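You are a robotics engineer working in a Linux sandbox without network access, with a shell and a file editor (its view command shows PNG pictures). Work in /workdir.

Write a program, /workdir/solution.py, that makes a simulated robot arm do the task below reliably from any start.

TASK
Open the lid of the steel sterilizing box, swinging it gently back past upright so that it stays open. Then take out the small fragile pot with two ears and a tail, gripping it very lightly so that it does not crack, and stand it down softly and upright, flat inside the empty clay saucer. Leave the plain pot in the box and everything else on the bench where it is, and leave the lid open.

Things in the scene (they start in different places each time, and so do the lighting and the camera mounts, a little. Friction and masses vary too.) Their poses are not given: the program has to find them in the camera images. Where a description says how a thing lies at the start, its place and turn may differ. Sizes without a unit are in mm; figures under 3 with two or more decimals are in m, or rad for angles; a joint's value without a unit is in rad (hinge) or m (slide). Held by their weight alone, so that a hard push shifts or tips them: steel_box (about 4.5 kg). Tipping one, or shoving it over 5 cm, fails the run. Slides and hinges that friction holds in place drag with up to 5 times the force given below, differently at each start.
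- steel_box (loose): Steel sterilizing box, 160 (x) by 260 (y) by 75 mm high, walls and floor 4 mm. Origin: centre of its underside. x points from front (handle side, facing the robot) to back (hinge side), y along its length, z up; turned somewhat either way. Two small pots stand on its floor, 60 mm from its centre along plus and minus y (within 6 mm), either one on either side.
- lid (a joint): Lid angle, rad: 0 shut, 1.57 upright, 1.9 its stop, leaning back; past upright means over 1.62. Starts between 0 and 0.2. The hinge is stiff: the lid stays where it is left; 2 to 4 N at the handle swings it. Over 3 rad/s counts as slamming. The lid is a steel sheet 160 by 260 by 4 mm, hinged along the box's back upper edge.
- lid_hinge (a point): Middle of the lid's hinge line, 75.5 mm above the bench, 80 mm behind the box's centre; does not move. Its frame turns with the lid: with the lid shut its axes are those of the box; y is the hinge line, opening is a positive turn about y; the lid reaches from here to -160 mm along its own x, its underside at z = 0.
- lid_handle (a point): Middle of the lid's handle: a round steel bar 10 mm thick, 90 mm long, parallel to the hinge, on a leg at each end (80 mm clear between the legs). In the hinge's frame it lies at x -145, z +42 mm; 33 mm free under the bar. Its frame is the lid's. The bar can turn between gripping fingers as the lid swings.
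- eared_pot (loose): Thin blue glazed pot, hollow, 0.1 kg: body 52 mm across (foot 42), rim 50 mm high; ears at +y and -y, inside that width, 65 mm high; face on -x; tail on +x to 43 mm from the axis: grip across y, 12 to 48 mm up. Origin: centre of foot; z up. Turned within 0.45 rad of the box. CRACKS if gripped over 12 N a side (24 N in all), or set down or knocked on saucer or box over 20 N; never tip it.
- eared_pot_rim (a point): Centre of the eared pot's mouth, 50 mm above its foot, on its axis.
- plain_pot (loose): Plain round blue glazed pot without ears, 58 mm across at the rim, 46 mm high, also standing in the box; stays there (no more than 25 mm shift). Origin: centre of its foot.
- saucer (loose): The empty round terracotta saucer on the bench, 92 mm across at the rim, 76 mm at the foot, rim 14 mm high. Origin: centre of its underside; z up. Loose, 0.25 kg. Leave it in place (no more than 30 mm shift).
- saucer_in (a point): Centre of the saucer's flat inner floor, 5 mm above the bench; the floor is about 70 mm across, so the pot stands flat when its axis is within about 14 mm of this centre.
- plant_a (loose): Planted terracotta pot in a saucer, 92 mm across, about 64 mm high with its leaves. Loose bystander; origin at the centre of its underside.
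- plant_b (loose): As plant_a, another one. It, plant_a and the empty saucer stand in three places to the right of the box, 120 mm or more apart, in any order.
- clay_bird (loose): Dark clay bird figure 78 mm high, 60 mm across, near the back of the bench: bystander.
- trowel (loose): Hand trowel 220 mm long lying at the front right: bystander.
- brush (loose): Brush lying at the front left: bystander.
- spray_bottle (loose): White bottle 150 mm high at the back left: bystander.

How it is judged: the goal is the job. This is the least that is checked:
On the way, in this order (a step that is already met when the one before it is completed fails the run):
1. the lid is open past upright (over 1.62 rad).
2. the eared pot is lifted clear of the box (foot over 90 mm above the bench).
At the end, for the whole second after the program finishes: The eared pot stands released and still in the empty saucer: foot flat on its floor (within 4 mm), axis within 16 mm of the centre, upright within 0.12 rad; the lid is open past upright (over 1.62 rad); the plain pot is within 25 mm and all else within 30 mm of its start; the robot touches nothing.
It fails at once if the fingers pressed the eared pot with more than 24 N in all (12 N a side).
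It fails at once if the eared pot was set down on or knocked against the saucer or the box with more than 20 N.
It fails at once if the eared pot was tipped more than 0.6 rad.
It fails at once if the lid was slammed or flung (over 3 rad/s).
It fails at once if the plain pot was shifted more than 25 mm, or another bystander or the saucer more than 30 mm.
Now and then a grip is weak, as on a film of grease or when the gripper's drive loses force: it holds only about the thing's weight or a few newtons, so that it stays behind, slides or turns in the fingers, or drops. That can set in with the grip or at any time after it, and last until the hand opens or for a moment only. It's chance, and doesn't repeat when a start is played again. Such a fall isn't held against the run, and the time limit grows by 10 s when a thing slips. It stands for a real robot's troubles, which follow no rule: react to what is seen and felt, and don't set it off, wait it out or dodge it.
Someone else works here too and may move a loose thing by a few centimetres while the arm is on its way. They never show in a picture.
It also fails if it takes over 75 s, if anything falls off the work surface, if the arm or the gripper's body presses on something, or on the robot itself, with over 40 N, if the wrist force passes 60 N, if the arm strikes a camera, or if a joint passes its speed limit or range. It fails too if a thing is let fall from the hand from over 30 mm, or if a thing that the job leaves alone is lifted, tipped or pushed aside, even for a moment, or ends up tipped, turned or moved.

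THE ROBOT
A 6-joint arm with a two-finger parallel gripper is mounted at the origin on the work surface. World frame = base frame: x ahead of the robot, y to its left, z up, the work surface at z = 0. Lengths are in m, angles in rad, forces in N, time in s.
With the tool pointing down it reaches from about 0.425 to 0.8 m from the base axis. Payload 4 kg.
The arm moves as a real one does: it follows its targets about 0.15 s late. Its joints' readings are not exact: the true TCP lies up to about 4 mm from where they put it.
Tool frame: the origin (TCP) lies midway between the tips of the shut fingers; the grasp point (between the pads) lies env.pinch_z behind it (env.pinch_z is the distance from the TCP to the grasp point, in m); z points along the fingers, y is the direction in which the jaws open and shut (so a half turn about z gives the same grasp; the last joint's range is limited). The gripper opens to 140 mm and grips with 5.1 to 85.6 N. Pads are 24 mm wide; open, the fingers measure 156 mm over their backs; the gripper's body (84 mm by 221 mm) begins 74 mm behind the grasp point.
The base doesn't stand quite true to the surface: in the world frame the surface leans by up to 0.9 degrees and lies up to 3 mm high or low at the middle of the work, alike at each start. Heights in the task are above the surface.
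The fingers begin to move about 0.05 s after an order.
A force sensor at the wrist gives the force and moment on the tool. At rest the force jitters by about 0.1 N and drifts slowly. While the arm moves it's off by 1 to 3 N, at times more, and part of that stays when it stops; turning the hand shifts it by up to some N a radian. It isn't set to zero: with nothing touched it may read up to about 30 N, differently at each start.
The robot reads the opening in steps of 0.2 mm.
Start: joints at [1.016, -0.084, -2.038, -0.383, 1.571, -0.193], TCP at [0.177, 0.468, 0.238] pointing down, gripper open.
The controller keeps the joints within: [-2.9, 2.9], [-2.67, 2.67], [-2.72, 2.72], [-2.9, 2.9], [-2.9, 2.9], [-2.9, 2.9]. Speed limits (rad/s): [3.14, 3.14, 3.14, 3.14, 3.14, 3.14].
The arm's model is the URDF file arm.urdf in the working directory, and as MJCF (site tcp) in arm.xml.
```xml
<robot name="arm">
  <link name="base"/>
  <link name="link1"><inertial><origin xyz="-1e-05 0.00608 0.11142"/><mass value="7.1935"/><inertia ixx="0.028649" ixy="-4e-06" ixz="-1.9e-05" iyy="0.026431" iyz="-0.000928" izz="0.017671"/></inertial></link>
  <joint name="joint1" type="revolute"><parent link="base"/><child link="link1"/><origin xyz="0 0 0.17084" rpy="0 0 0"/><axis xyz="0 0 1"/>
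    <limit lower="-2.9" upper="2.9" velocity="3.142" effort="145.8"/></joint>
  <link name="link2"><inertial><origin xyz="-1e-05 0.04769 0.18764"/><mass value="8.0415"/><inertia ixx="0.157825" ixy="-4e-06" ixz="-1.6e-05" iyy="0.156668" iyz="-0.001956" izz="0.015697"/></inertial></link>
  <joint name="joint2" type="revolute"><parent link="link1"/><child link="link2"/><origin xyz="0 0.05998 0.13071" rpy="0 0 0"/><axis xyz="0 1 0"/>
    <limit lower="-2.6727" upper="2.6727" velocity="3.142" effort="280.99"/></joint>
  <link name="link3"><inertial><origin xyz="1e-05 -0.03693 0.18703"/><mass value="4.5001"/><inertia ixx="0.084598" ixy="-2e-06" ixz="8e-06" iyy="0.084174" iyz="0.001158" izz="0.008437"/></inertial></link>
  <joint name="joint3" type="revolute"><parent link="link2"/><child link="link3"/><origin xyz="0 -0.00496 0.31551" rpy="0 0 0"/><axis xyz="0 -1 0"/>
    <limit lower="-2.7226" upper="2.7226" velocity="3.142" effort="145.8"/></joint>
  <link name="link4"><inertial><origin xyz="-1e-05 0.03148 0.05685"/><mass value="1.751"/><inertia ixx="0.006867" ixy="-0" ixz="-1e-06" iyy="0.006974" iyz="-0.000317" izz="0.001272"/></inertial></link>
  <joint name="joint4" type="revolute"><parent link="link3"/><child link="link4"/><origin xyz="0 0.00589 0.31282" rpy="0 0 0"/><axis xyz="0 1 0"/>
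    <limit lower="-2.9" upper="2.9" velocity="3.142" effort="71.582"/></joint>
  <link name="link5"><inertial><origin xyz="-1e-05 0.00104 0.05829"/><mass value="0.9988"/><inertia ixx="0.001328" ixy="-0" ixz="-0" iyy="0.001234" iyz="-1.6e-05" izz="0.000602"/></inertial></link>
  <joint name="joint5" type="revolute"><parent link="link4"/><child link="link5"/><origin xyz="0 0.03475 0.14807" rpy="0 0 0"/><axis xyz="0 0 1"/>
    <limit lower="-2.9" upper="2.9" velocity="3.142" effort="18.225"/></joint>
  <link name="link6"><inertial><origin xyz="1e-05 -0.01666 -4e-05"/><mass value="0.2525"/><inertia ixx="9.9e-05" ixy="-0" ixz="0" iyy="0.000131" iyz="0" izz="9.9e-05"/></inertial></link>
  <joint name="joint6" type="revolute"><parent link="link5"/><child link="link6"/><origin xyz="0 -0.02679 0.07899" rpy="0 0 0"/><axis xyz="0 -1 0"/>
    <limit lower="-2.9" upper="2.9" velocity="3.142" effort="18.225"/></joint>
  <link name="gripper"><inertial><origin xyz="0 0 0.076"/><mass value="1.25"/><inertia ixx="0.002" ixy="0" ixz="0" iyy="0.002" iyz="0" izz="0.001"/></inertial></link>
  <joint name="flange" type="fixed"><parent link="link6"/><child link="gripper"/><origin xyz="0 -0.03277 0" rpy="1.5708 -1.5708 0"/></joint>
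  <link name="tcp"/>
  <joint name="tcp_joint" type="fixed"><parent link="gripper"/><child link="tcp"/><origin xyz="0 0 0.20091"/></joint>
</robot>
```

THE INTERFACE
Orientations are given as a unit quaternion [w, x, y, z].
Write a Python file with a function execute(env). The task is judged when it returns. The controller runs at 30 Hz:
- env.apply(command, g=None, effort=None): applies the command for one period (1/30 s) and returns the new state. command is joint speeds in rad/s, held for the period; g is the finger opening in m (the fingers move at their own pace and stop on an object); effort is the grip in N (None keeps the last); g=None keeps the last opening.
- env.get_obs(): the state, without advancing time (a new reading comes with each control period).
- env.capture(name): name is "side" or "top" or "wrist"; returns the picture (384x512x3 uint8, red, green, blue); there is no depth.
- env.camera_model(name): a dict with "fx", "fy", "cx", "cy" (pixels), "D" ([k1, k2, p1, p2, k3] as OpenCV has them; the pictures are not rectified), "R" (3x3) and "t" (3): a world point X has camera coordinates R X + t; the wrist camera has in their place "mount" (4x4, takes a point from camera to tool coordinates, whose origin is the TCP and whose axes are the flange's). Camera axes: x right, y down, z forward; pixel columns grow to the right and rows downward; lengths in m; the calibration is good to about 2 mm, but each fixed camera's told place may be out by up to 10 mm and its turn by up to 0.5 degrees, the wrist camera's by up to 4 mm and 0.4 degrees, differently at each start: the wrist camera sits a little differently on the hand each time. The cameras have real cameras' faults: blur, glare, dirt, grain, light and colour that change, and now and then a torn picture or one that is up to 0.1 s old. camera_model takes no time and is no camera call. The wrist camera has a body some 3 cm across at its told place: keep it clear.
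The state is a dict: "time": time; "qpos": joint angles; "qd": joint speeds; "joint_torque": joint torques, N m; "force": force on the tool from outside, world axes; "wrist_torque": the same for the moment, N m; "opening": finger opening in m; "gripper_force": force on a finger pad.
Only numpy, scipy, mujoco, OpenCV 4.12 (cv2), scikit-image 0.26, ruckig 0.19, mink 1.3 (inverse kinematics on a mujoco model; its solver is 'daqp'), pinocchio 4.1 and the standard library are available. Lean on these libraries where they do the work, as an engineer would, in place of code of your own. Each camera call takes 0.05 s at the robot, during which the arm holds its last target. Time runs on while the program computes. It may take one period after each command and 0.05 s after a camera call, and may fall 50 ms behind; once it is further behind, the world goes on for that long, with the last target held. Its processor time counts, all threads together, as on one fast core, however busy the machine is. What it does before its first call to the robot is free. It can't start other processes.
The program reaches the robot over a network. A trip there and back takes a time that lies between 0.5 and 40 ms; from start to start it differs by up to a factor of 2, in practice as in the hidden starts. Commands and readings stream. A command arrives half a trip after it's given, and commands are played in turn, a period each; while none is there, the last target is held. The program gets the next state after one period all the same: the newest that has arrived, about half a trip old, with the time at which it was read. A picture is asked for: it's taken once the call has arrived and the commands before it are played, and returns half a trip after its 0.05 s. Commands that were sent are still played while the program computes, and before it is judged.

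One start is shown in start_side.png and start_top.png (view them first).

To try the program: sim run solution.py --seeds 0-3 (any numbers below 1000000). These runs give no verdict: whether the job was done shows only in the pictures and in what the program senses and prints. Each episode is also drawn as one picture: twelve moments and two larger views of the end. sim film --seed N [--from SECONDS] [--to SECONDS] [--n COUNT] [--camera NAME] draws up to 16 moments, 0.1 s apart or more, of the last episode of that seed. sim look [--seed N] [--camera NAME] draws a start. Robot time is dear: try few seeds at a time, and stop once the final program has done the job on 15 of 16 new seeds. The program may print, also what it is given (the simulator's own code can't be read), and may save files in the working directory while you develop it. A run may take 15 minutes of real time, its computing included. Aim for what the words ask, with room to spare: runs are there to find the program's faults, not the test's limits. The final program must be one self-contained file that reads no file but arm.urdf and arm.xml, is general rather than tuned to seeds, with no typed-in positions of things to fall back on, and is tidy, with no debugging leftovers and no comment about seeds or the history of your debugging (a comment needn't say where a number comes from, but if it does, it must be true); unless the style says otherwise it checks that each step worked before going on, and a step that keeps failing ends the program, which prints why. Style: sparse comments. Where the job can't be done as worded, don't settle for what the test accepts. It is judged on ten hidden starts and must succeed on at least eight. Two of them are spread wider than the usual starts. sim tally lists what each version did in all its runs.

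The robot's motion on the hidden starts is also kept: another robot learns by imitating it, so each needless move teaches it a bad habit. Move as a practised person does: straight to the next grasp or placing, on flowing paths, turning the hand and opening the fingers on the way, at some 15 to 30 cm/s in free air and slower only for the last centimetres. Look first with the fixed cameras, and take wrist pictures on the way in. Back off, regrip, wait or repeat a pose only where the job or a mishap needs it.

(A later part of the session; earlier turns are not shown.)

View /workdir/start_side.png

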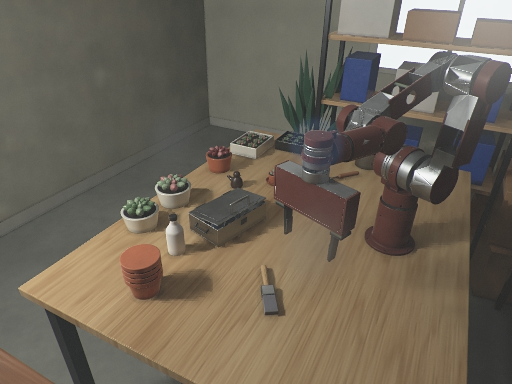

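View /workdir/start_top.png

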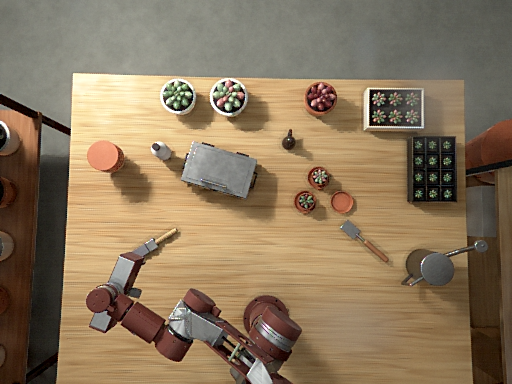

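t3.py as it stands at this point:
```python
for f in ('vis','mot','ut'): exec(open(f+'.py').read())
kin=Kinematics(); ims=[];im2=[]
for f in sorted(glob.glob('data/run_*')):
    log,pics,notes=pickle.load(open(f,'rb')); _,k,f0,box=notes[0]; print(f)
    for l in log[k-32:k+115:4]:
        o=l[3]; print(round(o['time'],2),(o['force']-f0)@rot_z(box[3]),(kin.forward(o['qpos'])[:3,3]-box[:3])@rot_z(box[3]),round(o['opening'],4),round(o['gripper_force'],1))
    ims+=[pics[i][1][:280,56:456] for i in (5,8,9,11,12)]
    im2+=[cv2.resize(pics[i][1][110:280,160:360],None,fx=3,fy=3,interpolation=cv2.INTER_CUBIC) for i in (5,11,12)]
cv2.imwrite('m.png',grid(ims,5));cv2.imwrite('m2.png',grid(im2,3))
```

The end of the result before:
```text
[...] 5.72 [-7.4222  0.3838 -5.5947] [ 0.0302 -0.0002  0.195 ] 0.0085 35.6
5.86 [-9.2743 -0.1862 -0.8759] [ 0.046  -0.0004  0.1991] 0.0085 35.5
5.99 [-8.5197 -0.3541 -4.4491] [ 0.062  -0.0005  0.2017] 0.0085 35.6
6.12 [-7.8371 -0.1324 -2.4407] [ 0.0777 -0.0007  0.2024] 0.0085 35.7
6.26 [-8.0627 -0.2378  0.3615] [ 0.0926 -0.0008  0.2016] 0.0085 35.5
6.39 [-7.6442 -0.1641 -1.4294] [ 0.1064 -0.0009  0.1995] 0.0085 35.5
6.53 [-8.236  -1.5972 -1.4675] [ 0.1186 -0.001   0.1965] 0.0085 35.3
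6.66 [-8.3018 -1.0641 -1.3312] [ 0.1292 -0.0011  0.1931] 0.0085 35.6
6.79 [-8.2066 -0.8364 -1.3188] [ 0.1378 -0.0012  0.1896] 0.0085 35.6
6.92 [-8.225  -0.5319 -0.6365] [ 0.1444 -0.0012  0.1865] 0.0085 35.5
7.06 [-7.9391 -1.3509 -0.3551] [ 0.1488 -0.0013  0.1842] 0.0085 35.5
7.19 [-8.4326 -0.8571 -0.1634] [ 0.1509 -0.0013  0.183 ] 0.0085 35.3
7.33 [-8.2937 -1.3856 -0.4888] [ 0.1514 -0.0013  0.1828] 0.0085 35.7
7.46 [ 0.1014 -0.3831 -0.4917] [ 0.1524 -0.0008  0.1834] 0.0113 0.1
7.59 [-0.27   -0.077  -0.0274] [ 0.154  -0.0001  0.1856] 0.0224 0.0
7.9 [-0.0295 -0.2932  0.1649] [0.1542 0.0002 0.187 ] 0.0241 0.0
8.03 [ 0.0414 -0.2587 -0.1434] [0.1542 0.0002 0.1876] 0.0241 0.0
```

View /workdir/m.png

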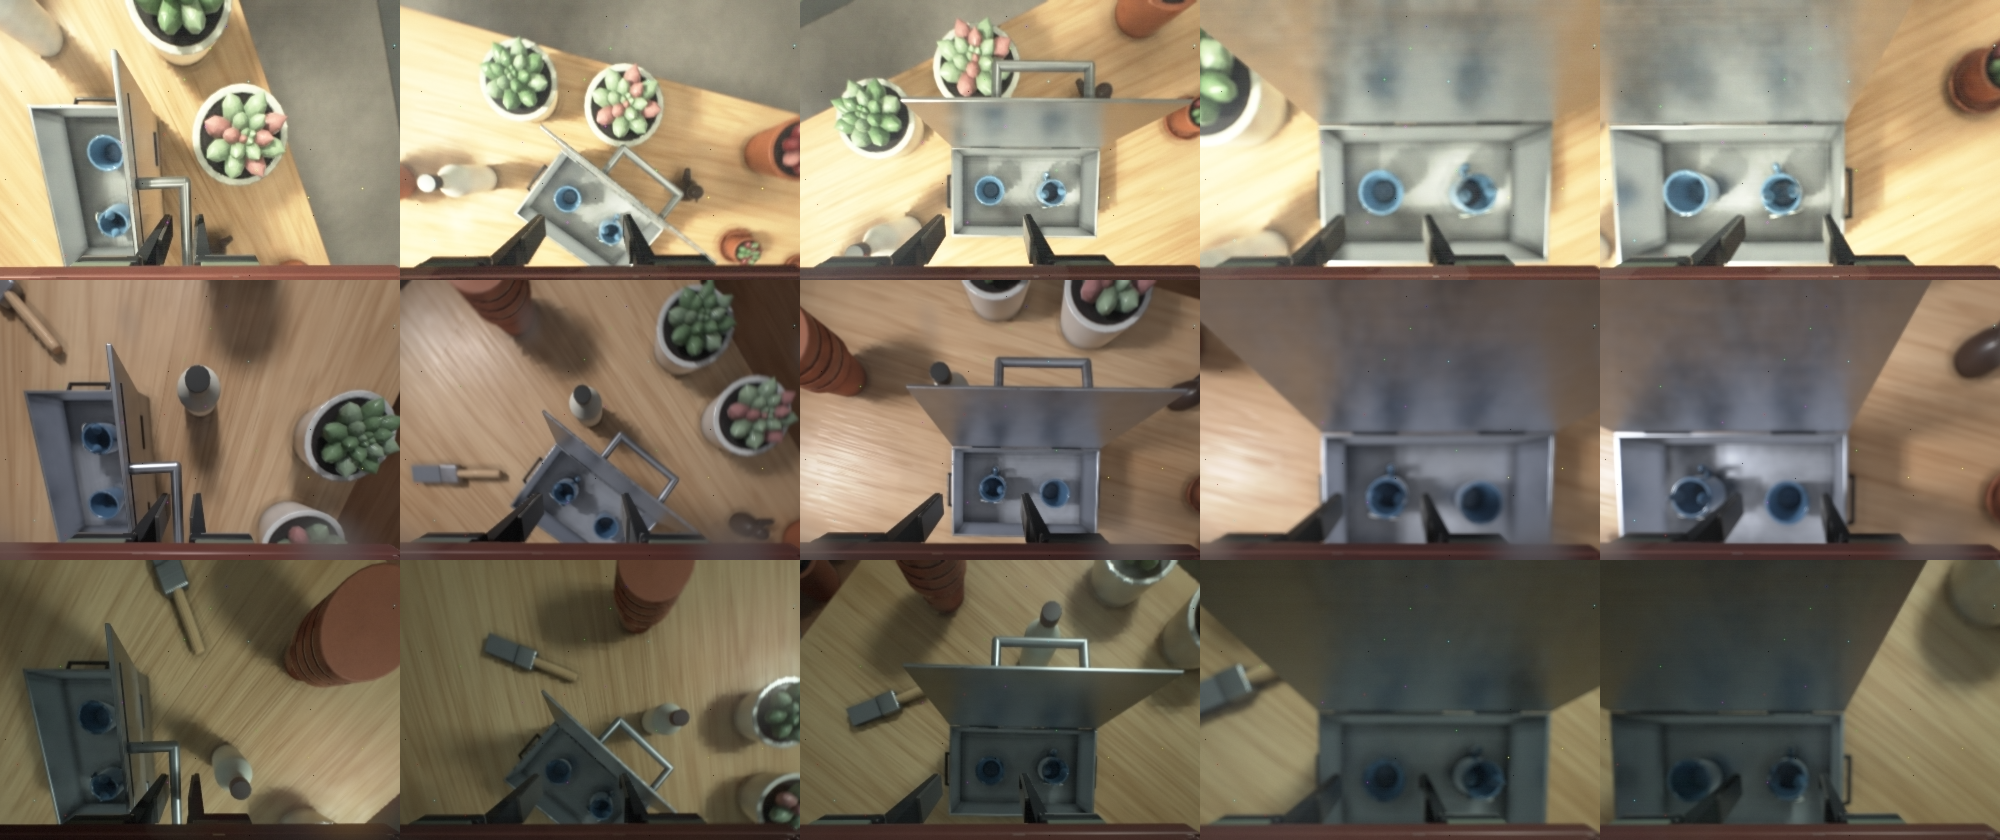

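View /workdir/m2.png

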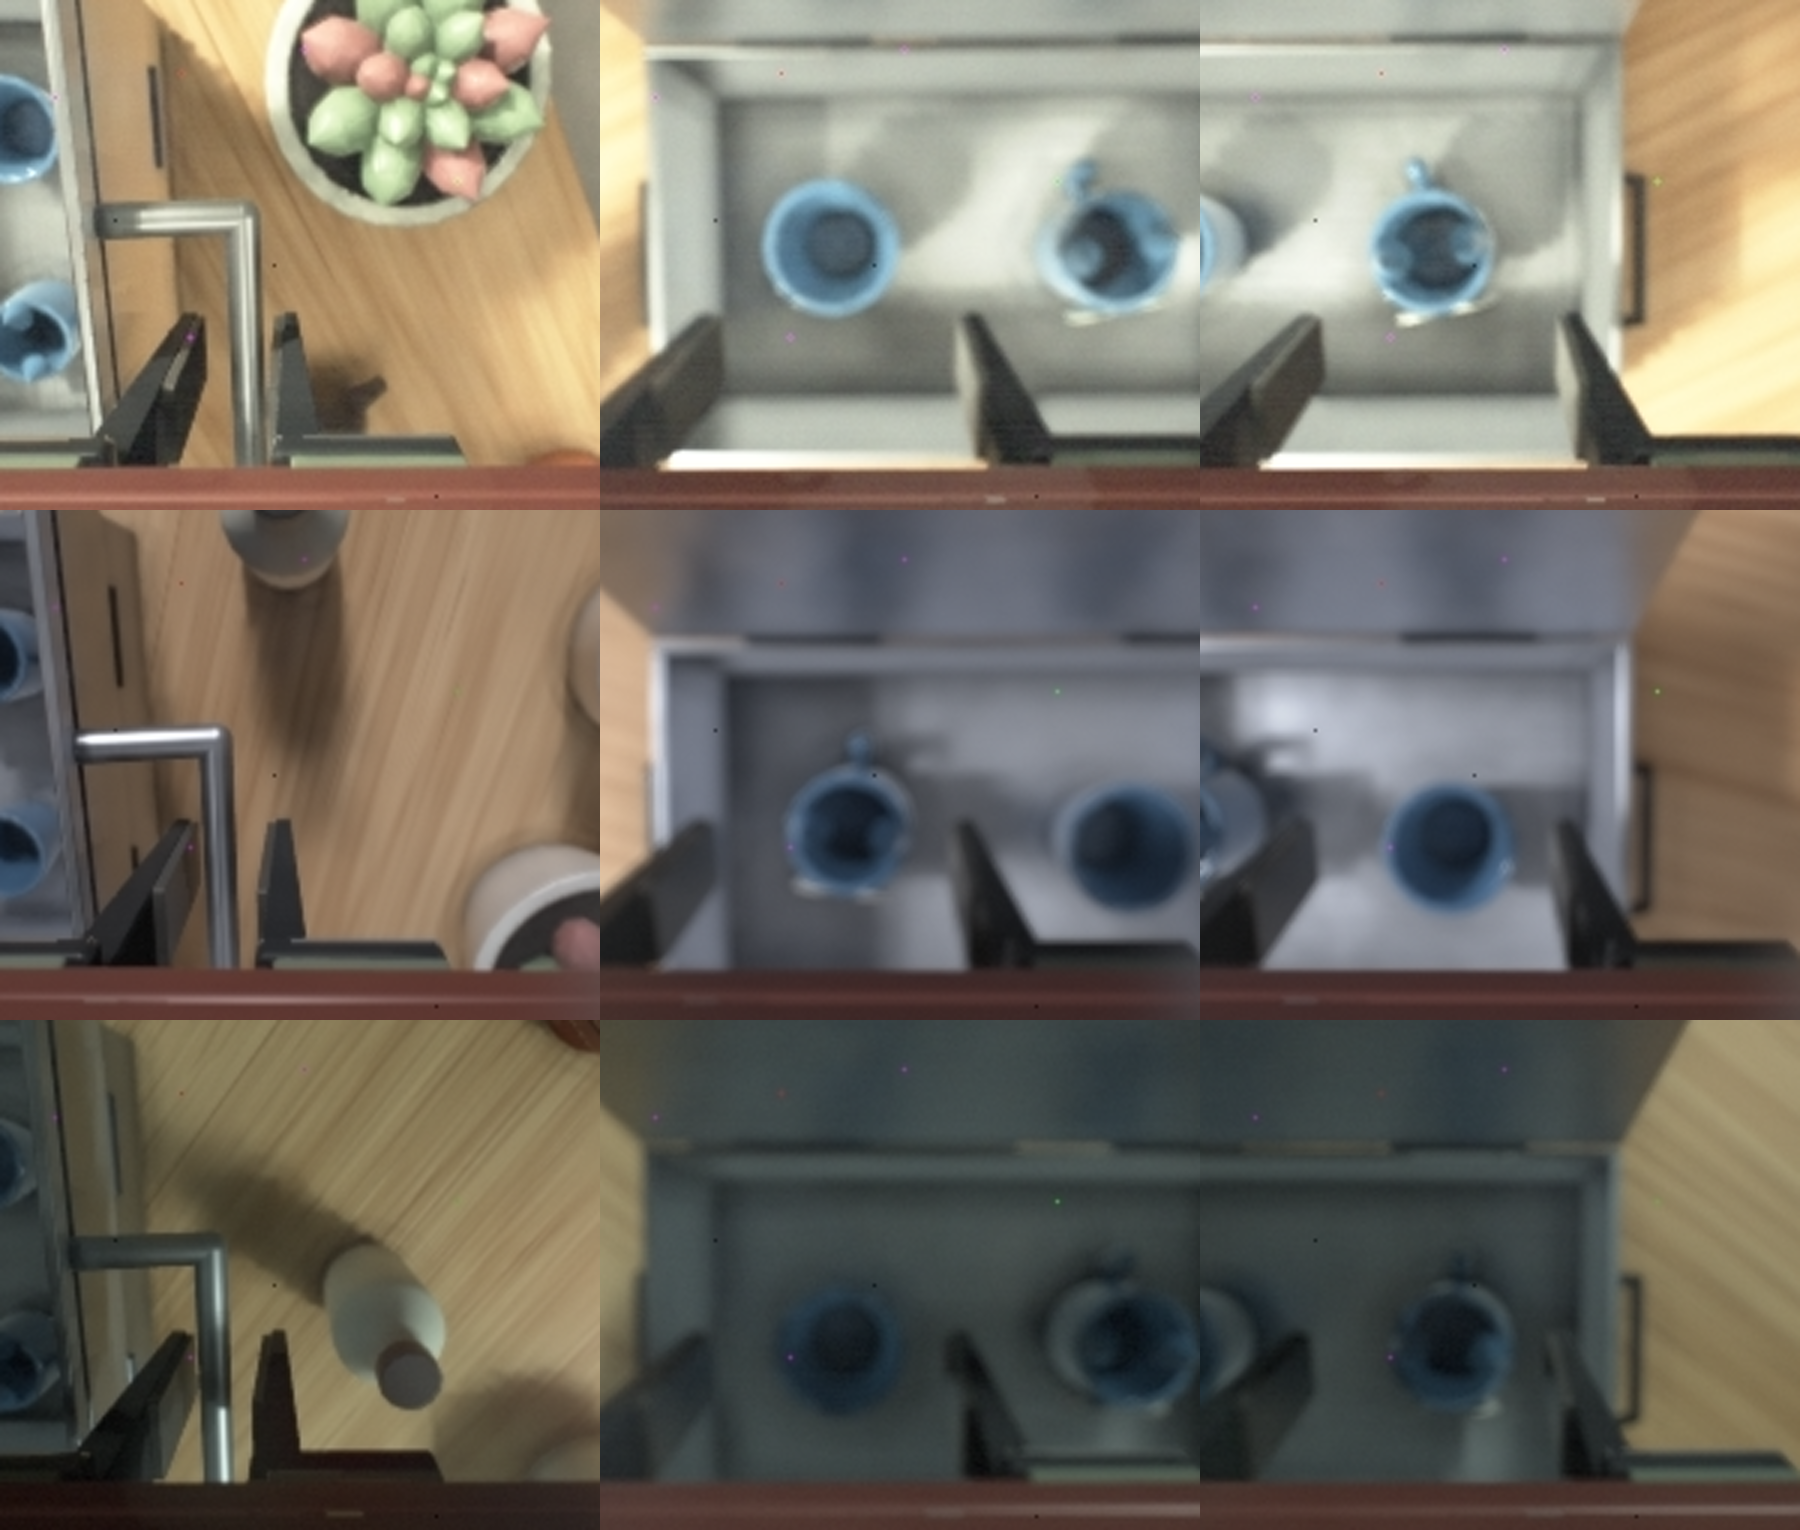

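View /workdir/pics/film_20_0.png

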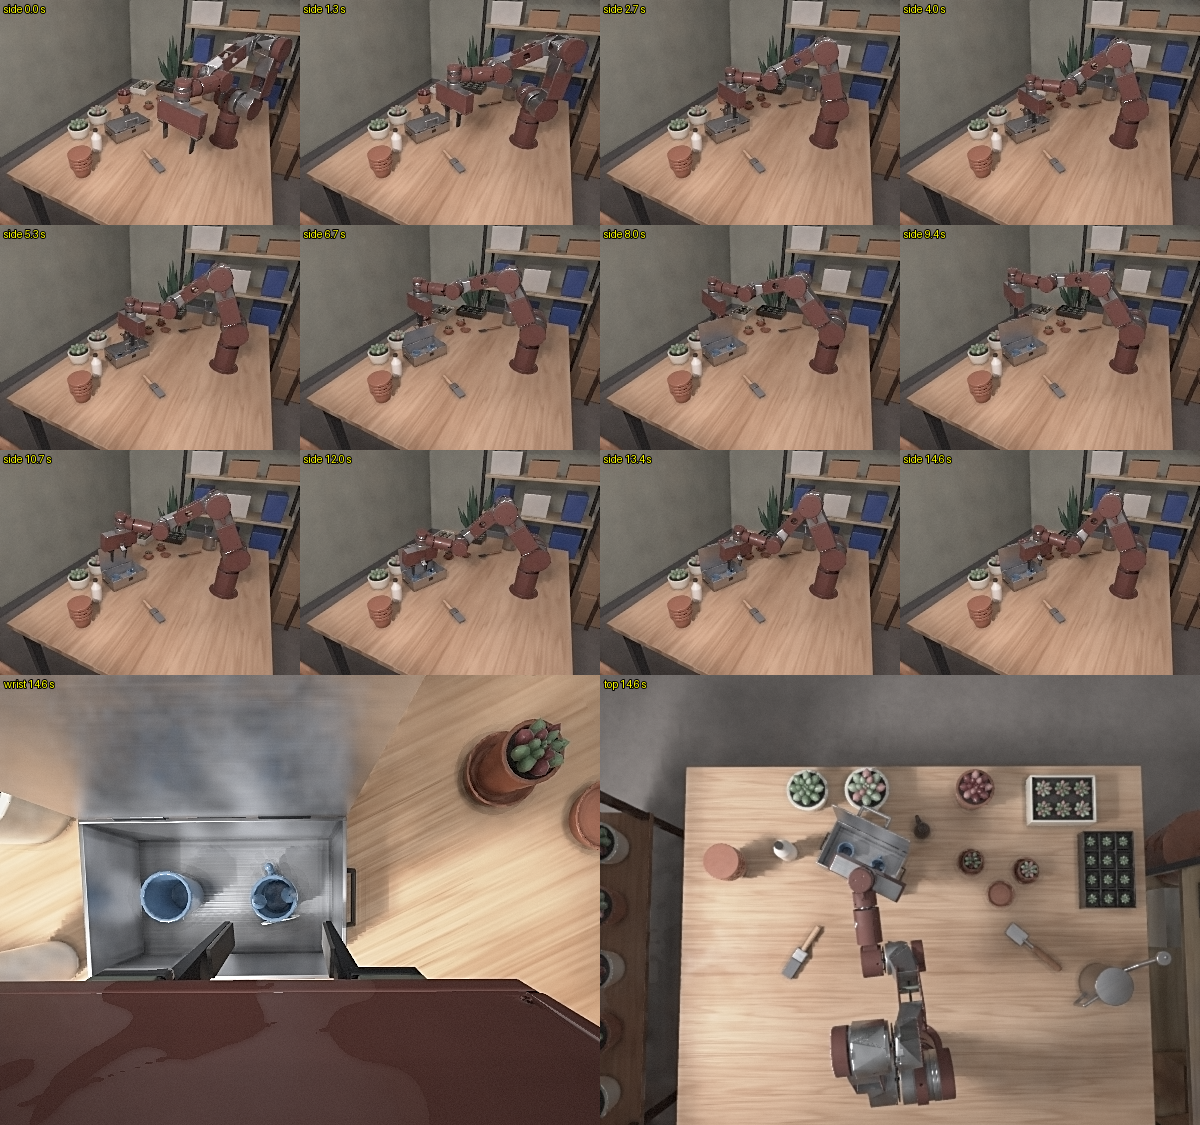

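```bash
cd /workdir; cat >> ut.py <<'E'
def mk(p):
    n,im,m,a,b,k=p
    if n!='wrist': return View(im,m)
    T=kin.forward(a['qpos']); v=View(im,m,T); v.hide_hand(T,a['opening']); return v
E
cat > t4.py <<'E'
for f in ('vis','mot','ut'): exec(open(f+'.py').read())
kin=Kinematics(); ims=[];im2=[]
for f in sorted(glob.glob('data/run_*')):
    log,pics,notes=pickle.load(open(f,'rb')); _,k,f0,box=notes[0]; print(f)
    for y in (.06,-.06):
        a=[];b=[]
        for i in (5,8,9,10,11,12):
            v=mk(pics[i]); rgb,seen,g=v.plan(box_to_world(box,[0,y,0]),.055,.001,.053)
            a.append(rgb*(1+0*seen[...,None])*(200/np.percentile(rgb,98))); w=-warmth(rgb); w=(w-np.median(w))*600+60; b.append(np.dstack([w]*3)*seen[...,None])
        ims+=a+b
    for i in (2,3,4):
        v=mk(pics[i]); s,q=fit_edges([v],box_edges,box,[.012,.012,.003,.03,.03],[.1,.1,.004,.2,.04]); v.rgb*=(.6+.4*v.free[...,None]); im2.append(draw(v,box_edges(s,v.eye)(s)[:,0],2,(80,280,180,460)))
    for i in (5,6,7,8,9,10,11):
        v=mk(pics[i]); g=box.copy(); g[4]=1.8;s,q=fit_edges([v],box_edges,g,[.008,.008,.003,.02,.08],[.1,.1,.004,.2,.2]); print(i,s,q)
        if i in (5,6,9): im2.append(draw(v,box_edges(s,v.eye)(s)[:,0],2,(80,280,120,400)))
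cv2.imwrite('m.png',cv2.resize(grid(ims,12).clip(0,255).astype(np.uint8),None,fx=1.5,fy=1.5));cv2.imwrite('m2.png',grid(im2,3)[:1600])
E
python t4.py
```

View /workdir/m.png

View /workdir/m2.png

```text
data/run_154028.pkl
5 [ 0.6151  0.1845  0.0016 -0.4421  1.7757] 0.5970149253731343
6 [ 0.6271  0.1918 -0.0011 -0.4404  1.6607] 0.795774647887324
7 [ 0.6463  0.1783  0.0015 -0.4609  1.6419] 0.6056338028169014
8 [ 0.6234  0.1811  0.0014 -0.4197  1.7786] 0.5714285714285714
9 [ 0.6393  0.1753  0.0068 -0.4431  1.6387] 0.7051282051282052
10 [ 0.6418  0.1765  0.0014 -0.4569  1.6071] 0.5454545454545454
11 [ 0.6395  0.1739  0.0038 -0.4458  1.6106] 0.6756756756756757
data/run_444761.pkl
5 [0.4956 0.1957 0.0021 0.2598 1.8043] 0.7230769230769231
6 [0.4889 0.1871 0.003  0.2535 1.8378] 0.7887323943661971
7 [0.4956 0.1939 0.0022 0.2578 1.8485] 0.6545454545454545
8 [0.4988 0.1994 0.0025 0.2699 1.8135] 0.9024390243902439
9 [0.4954 0.1976 0.0071 0.257  1.8185] 0.8055555555555556
10 [0.496  0.1959 0.0038 0.2613 1.7934] 0.8103448275862069
11 [0.4955 0.1945 0.0017 0.2667 1.7971] 0.696969696969697
data/run_934592.pkl
5 [0.4362 0.2629 0.0045 0.6593 1.8013] 0.9090909090909091
6 [0.4285 0.2719 0.0023 0.6617 1.8325] 0.6953125
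7 [0.4254 0.2886 0.0031 0.6363 1.8075] 0.6451612903225806
8 [0.4284 0.2695 0.0041 0.627  1.8067] 0.8780487804878049
9 [0.4349 0.2686 0.0038 0.6639 1.7973] 0.9305555555555556
10 [0.4349 0.2686 0.0029 0.6649 1.7976] 0.75
11 [0.434  0.2709 0.004  0.656  1.7947] 0.7058823529411765
```

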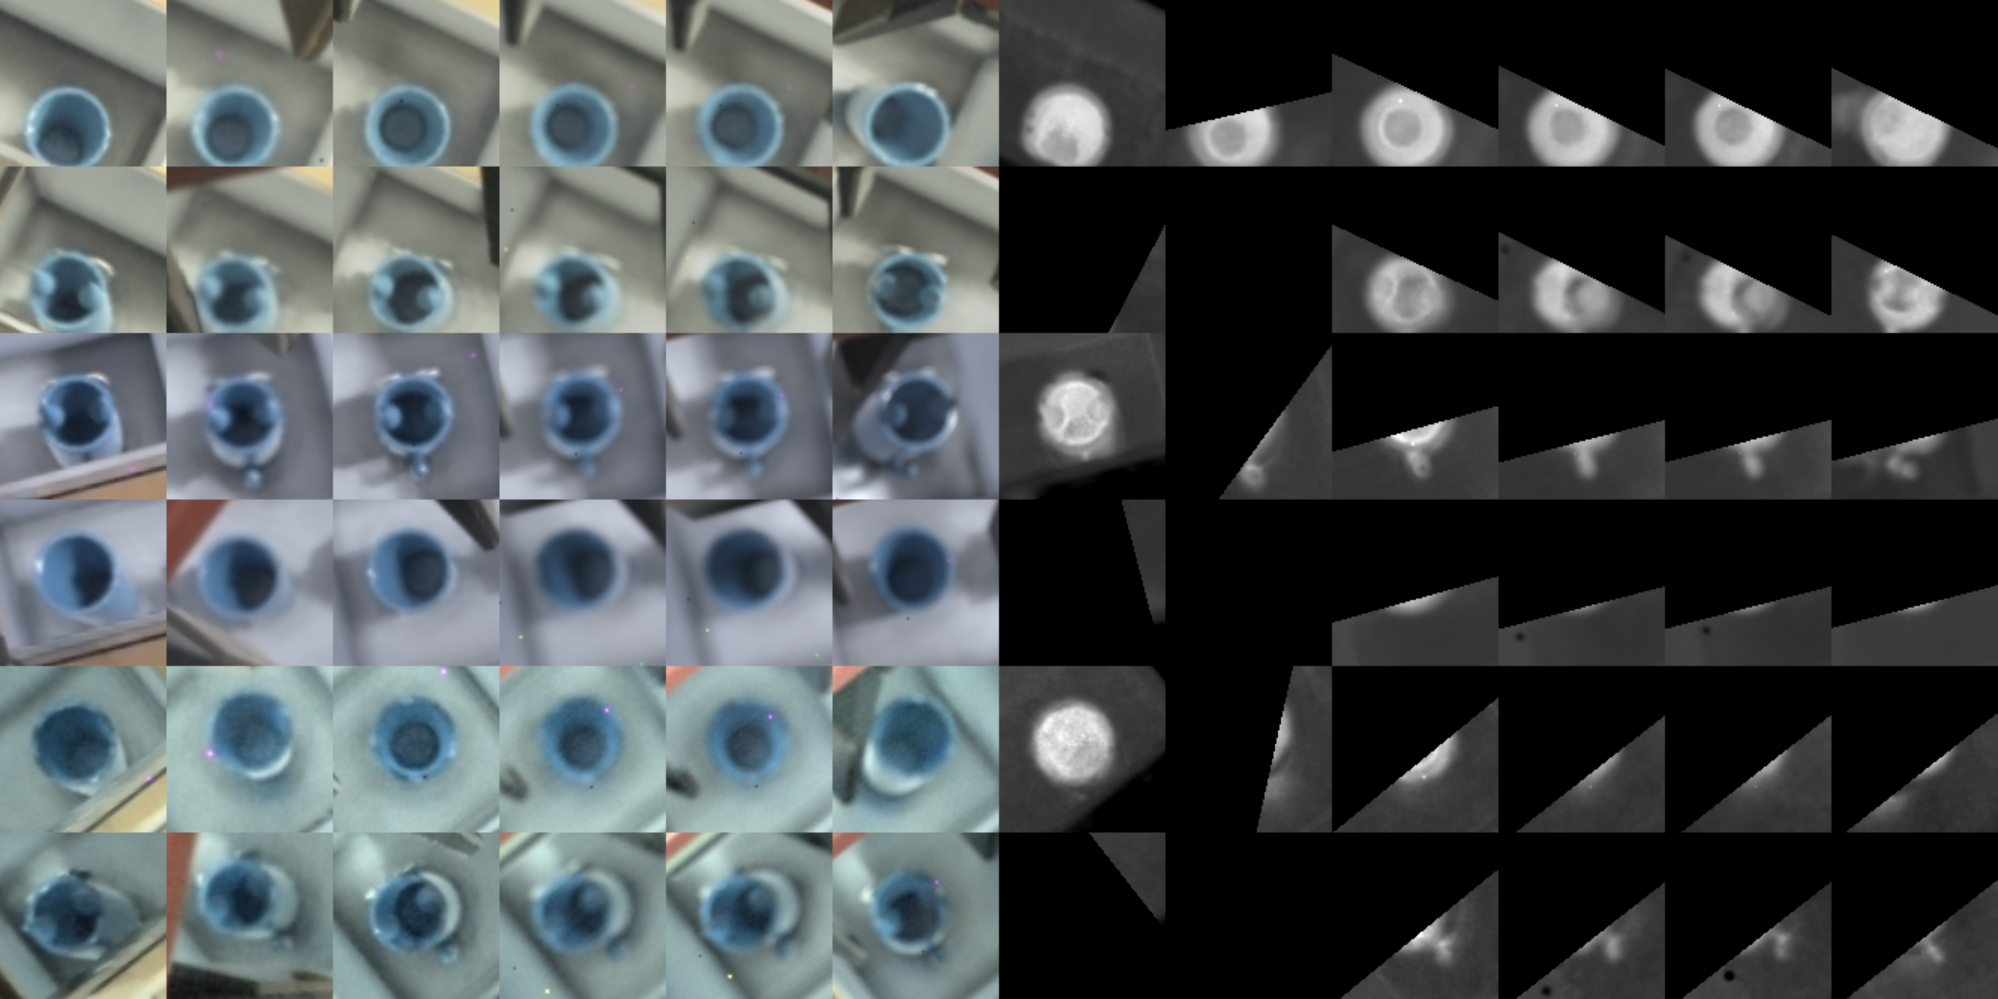

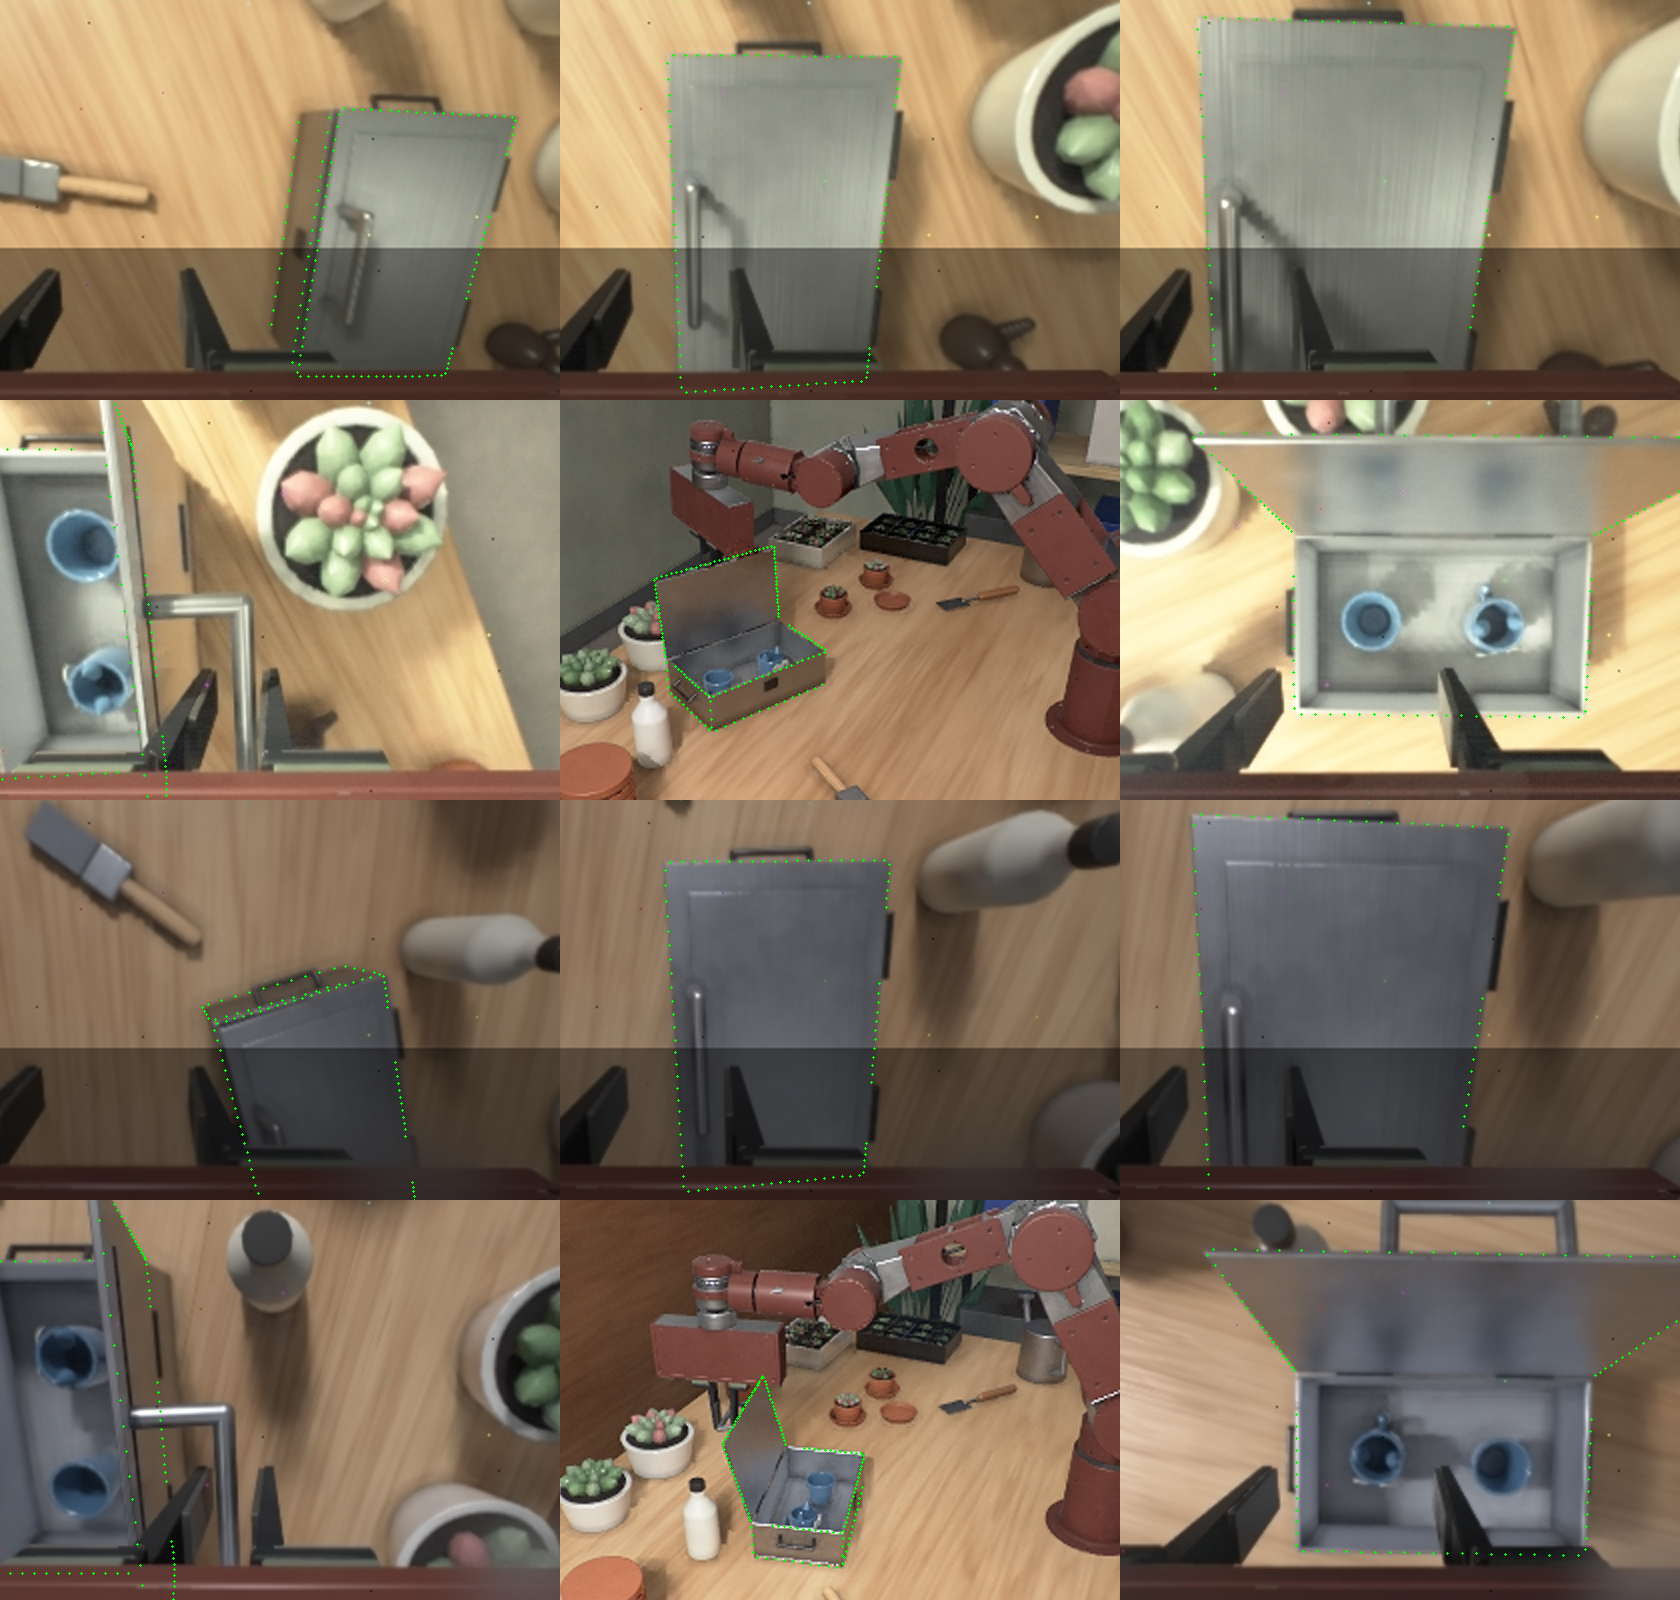

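```bash
cd /workdir; sim film --seed 0 --from 4.5 --to 8.25 --n 16 --camera side; sim tally
```

```text
picture: /workdir/pics/part_0_0.png
version 1, probe.py: 1 runs, on seeds 0; peak wrist force 0 N, highest fall 0 mm, largest shift of a thing to be left alone 0 mm
version 2, probe.py: 12 runs, on seeds 0-11; peak wrist force 0 N, highest fall 0 mm, largest shift of a thing to be left alone 0 mm
version 3, dev.py: 4 runs, on seeds 0-1,8,11; peak wrist force 4 N, highest fall 0 mm, largest shift of a thing to be left alone 0 mm
version 4, dev.py: 3 runs, on seeds 0-1,8; peak wrist force 21 N, highest fall 0 mm, largest shift of a thing to be left alone 31 mm
The program as it stands hasn't run.
```

View /workdir/pics/part_0_0.png

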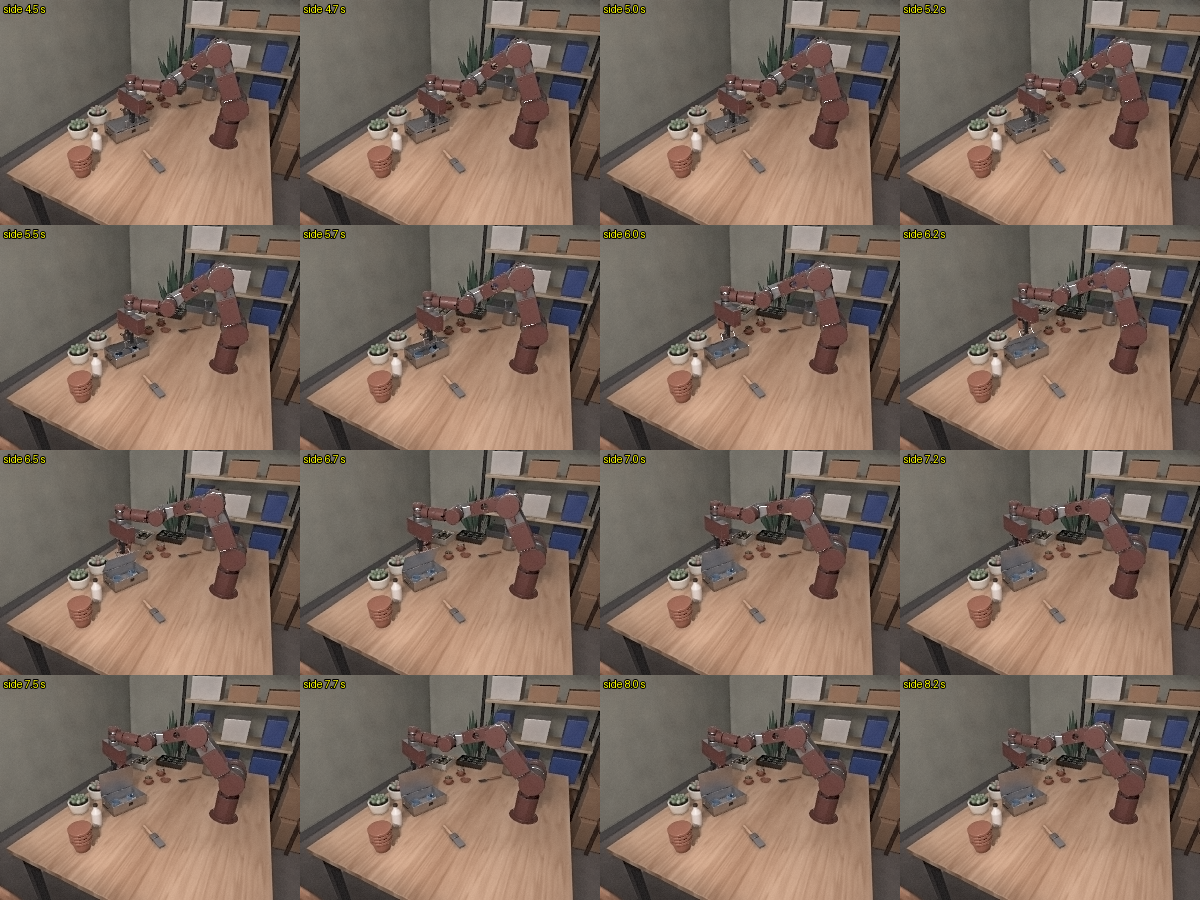

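```bash
cd /workdir; python - <<'E'
import cv2,numpy as np
a=cv2.imread('pics/part_0_0.png')
T=[cv2.resize(a[225*(i//4)+85:225*(i//4)+155,300*(i%4)+85:300*(i%4)+165],None,fx=5,fy=5,interpolation=cv2.INTER_CUBIC) for i in range(16)]
for t in T: cv2.line(t,(170,0),(170,350),(0,255,0),1)
cv2.imwrite('m.png',np.vstack([np.hstack(T[i:i+4]) for i in range(0,16,4)]))
for f in ('vis','mot','ut'): exec(open(f+'.py').read())
import glob
kin=Kinematics()
for f in sorted(glob.glob('data/run_*')):
    log,pics,notes=pickle.load(open(f,'rb')); _,k,f0,box=notes[0]; print(f)
    m0=np.mean([l[3]['wrist_torque'] for l in log[k-40:k-30]],0)
    for l in log[k-8:k+100:6]:
        o=l[3]; T=kin.forward(o['qpos']); print(round(o['time'],2),(o['force']-f0)@rot_z(box[3]),(o['wrist_torque']-m0)@rot_z(box[3]))
E
```

View /workdir/m.png

```text
data/run_154028.pkl
4.47 [-6.8092  0.1588  1.8966] [-0.0819  1.474  -0.1626]
4.67 [-7.1551 -0.1492  2.0595] [-0.0701  1.5572 -0.1453]
4.88 [-4.662   1.7391  0.366 ] [ 0.3852  1.045  -0.1621]
5.08 [ -0.1583   4.3439 -10.513 ] [ 1.0553  0.0809 -0.0484]
5.28 [-7.6675 -0.465  -7.7397] [ 0.0212  1.8639 -0.0894]
5.47 [-8.3927 -0.4746 -7.0181] [-0.059   1.958  -0.0981]
5.67 [-8.3024 -0.5919 -5.8331] [-0.2038  2.0743 -0.0902]
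5.88 [-9.3665 -2.9686 -3.0955] [-0.4864  2.3536 -0.0644]
6.08 [-9.0027 -0.3559 -5.2331] [-0.1994  2.0481 -0.0505]
6.28 [-11.4787  -2.2012  -0.9938] [-0.4026  2.5308 -0.0167]
6.47 [-10.1316  -0.7521  -1.0663] [-0.157   2.3389  0.0142]
6.67 [-11.7597  -1.4778   6.486 ] [-0.3428  2.8477  0.0405]
6.88 [-10.1795  -1.4519  12.0934] [-0.3261  2.7271  0.0685]
7.08 [-8.5281 -0.8161 16.8754] [-0.1694  2.0733  0.0839]
7.28 [-5.3379 -0.0164 17.551 ] [0.0385 1.3075 0.1215]
7.47 [-3.3241  1.4691 20.2965] [0.2523 0.6983 0.144 ]
7.67 [-1.7975  1.7438 20.9543] [0.3839 0.3057 0.1711]
7.88 [-1.3401  2.1966 20.8176] [0.3828 0.2652 0.1738]
data/run_444761.pkl
4.25 [ 4.8087 -0.027  -3.2818] [ 0.0149 -0.8648  0.1399]
4.45 [ 5.8366  0.0741 -4.853 ] [-0.0077 -1.094   0.1535]
4.65 [ 6.9083  0.0877 -8.7509] [-0.0326 -1.4007  0.1248]
4.85 [  7.2632   0.5846 -12.9429] [ 0.0785 -1.3324  0.0919]
5.05 [  4.7297   0.5004 -14.837 ] [ 0.0822 -0.9439  0.1018]
5.25 [  4.7824   0.7875 -15.8061] [ 0.0982 -0.7774  0.1121]
5.45 [ -2.9514   0.1837 -10.5119] [0.0414 0.8282 0.1151]
5.65 [ -3.4183  -0.3221 -12.8323] [-0.0128  0.7095  0.1041]
5.85 [-10.0783  -0.2872  -2.1101] [-0.0057  2.2851  0.0975]
6.05 [-9.9376 -0.8269 -3.6882] [0.0274 2.0801 0.0851]
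6.25 [-11.1739   0.4491   1.2067] [0.0463 2.4136 0.0641]
6.45 [-9.924   0.5164  3.3014] [0.0639 2.3641 0.0765]
6.65 [-9.7251  0.486   4.8608] [0.1007 2.2666 0.0629]
6.85 [-9.1423  0.4815  3.6718] [0.1037 2.1216 0.0738]
7.05 [-7.2218  1.2389  3.3608] [0.1348 2.0455 0.0888]
7.25 [-7.8073  0.2174  3.1   ] [0.1348 1.9393 0.072 ]
7.45 [-7.2765  0.7969  3.3727] [0.103  1.8721 0.0643]
7.65 [-7.7245  0.8055  3.5191] [0.1111 1.9547 0.0876]
data/run_934592.pkl
3.86 [ 1.7051  0.6388 -0.759 ] [ 0.0754 -0.2487 -0.0718]
4.06 [ 1.3699  0.8451 -0.2976] [ 0.162  -0.1585 -0.0705]
4.26 [  6.8779  -2.1607 -10.2243] [-0.4078 -1.5762 -0.0655]
4.46 [  7.7561  -1.2511 -12.6546] [-0.2732 -1.6216 -0.068 ]
4.66 [  7.4152  -1.5128 -14.6935] [-0.2257 -1.2708 -0.0641]
4.86 [  6.1337  -0.8567 -15.2861] [-0.2318 -0.8775 -0.0655]
5.06 [ -1.0088   0.8986 -11.1714] [ 0.0182  0.4351 -0.0649]
5.26 [ -2.5234   0.6336 -10.6256] [-0.0384  1.0354 -0.0654]
5.46 [-9.5367  0.9531 -2.5365] [ 0.2643  2.3476 -0.0757]
5.66 [-8.06    0.0551 -3.504 ] [ 0.0711  2.0651 -0.0503]
5.86 [-9.2743 -0.1862 -0.8759] [ 0.062   2.2626 -0.0652]
6.06 [-8.5538 -1.0316 -1.5875] [-0.0379  2.1587 -0.0738]
6.26 [-8.0627 -0.2378  0.3615] [-0.116   2.0892 -0.0473]
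6.46 [-7.7023 -0.8364 -2.2412] [-0.154   2.0388 -0.055 ]
6.66 [-8.3018 -1.0641 -1.3312] [-0.1753  2.0574 -0.0555]
6.86 [-7.0497 -0.6673 -0.878 ] [-0.2304  1.997  -0.0597]
7.06 [-7.9391 -1.3509 -0.3551] [-0.2215  2.1013 -0.0569]
7.26 [-8.281  -1.2131 -0.6541] [-0.2217  2.0688 -0.0571]
```

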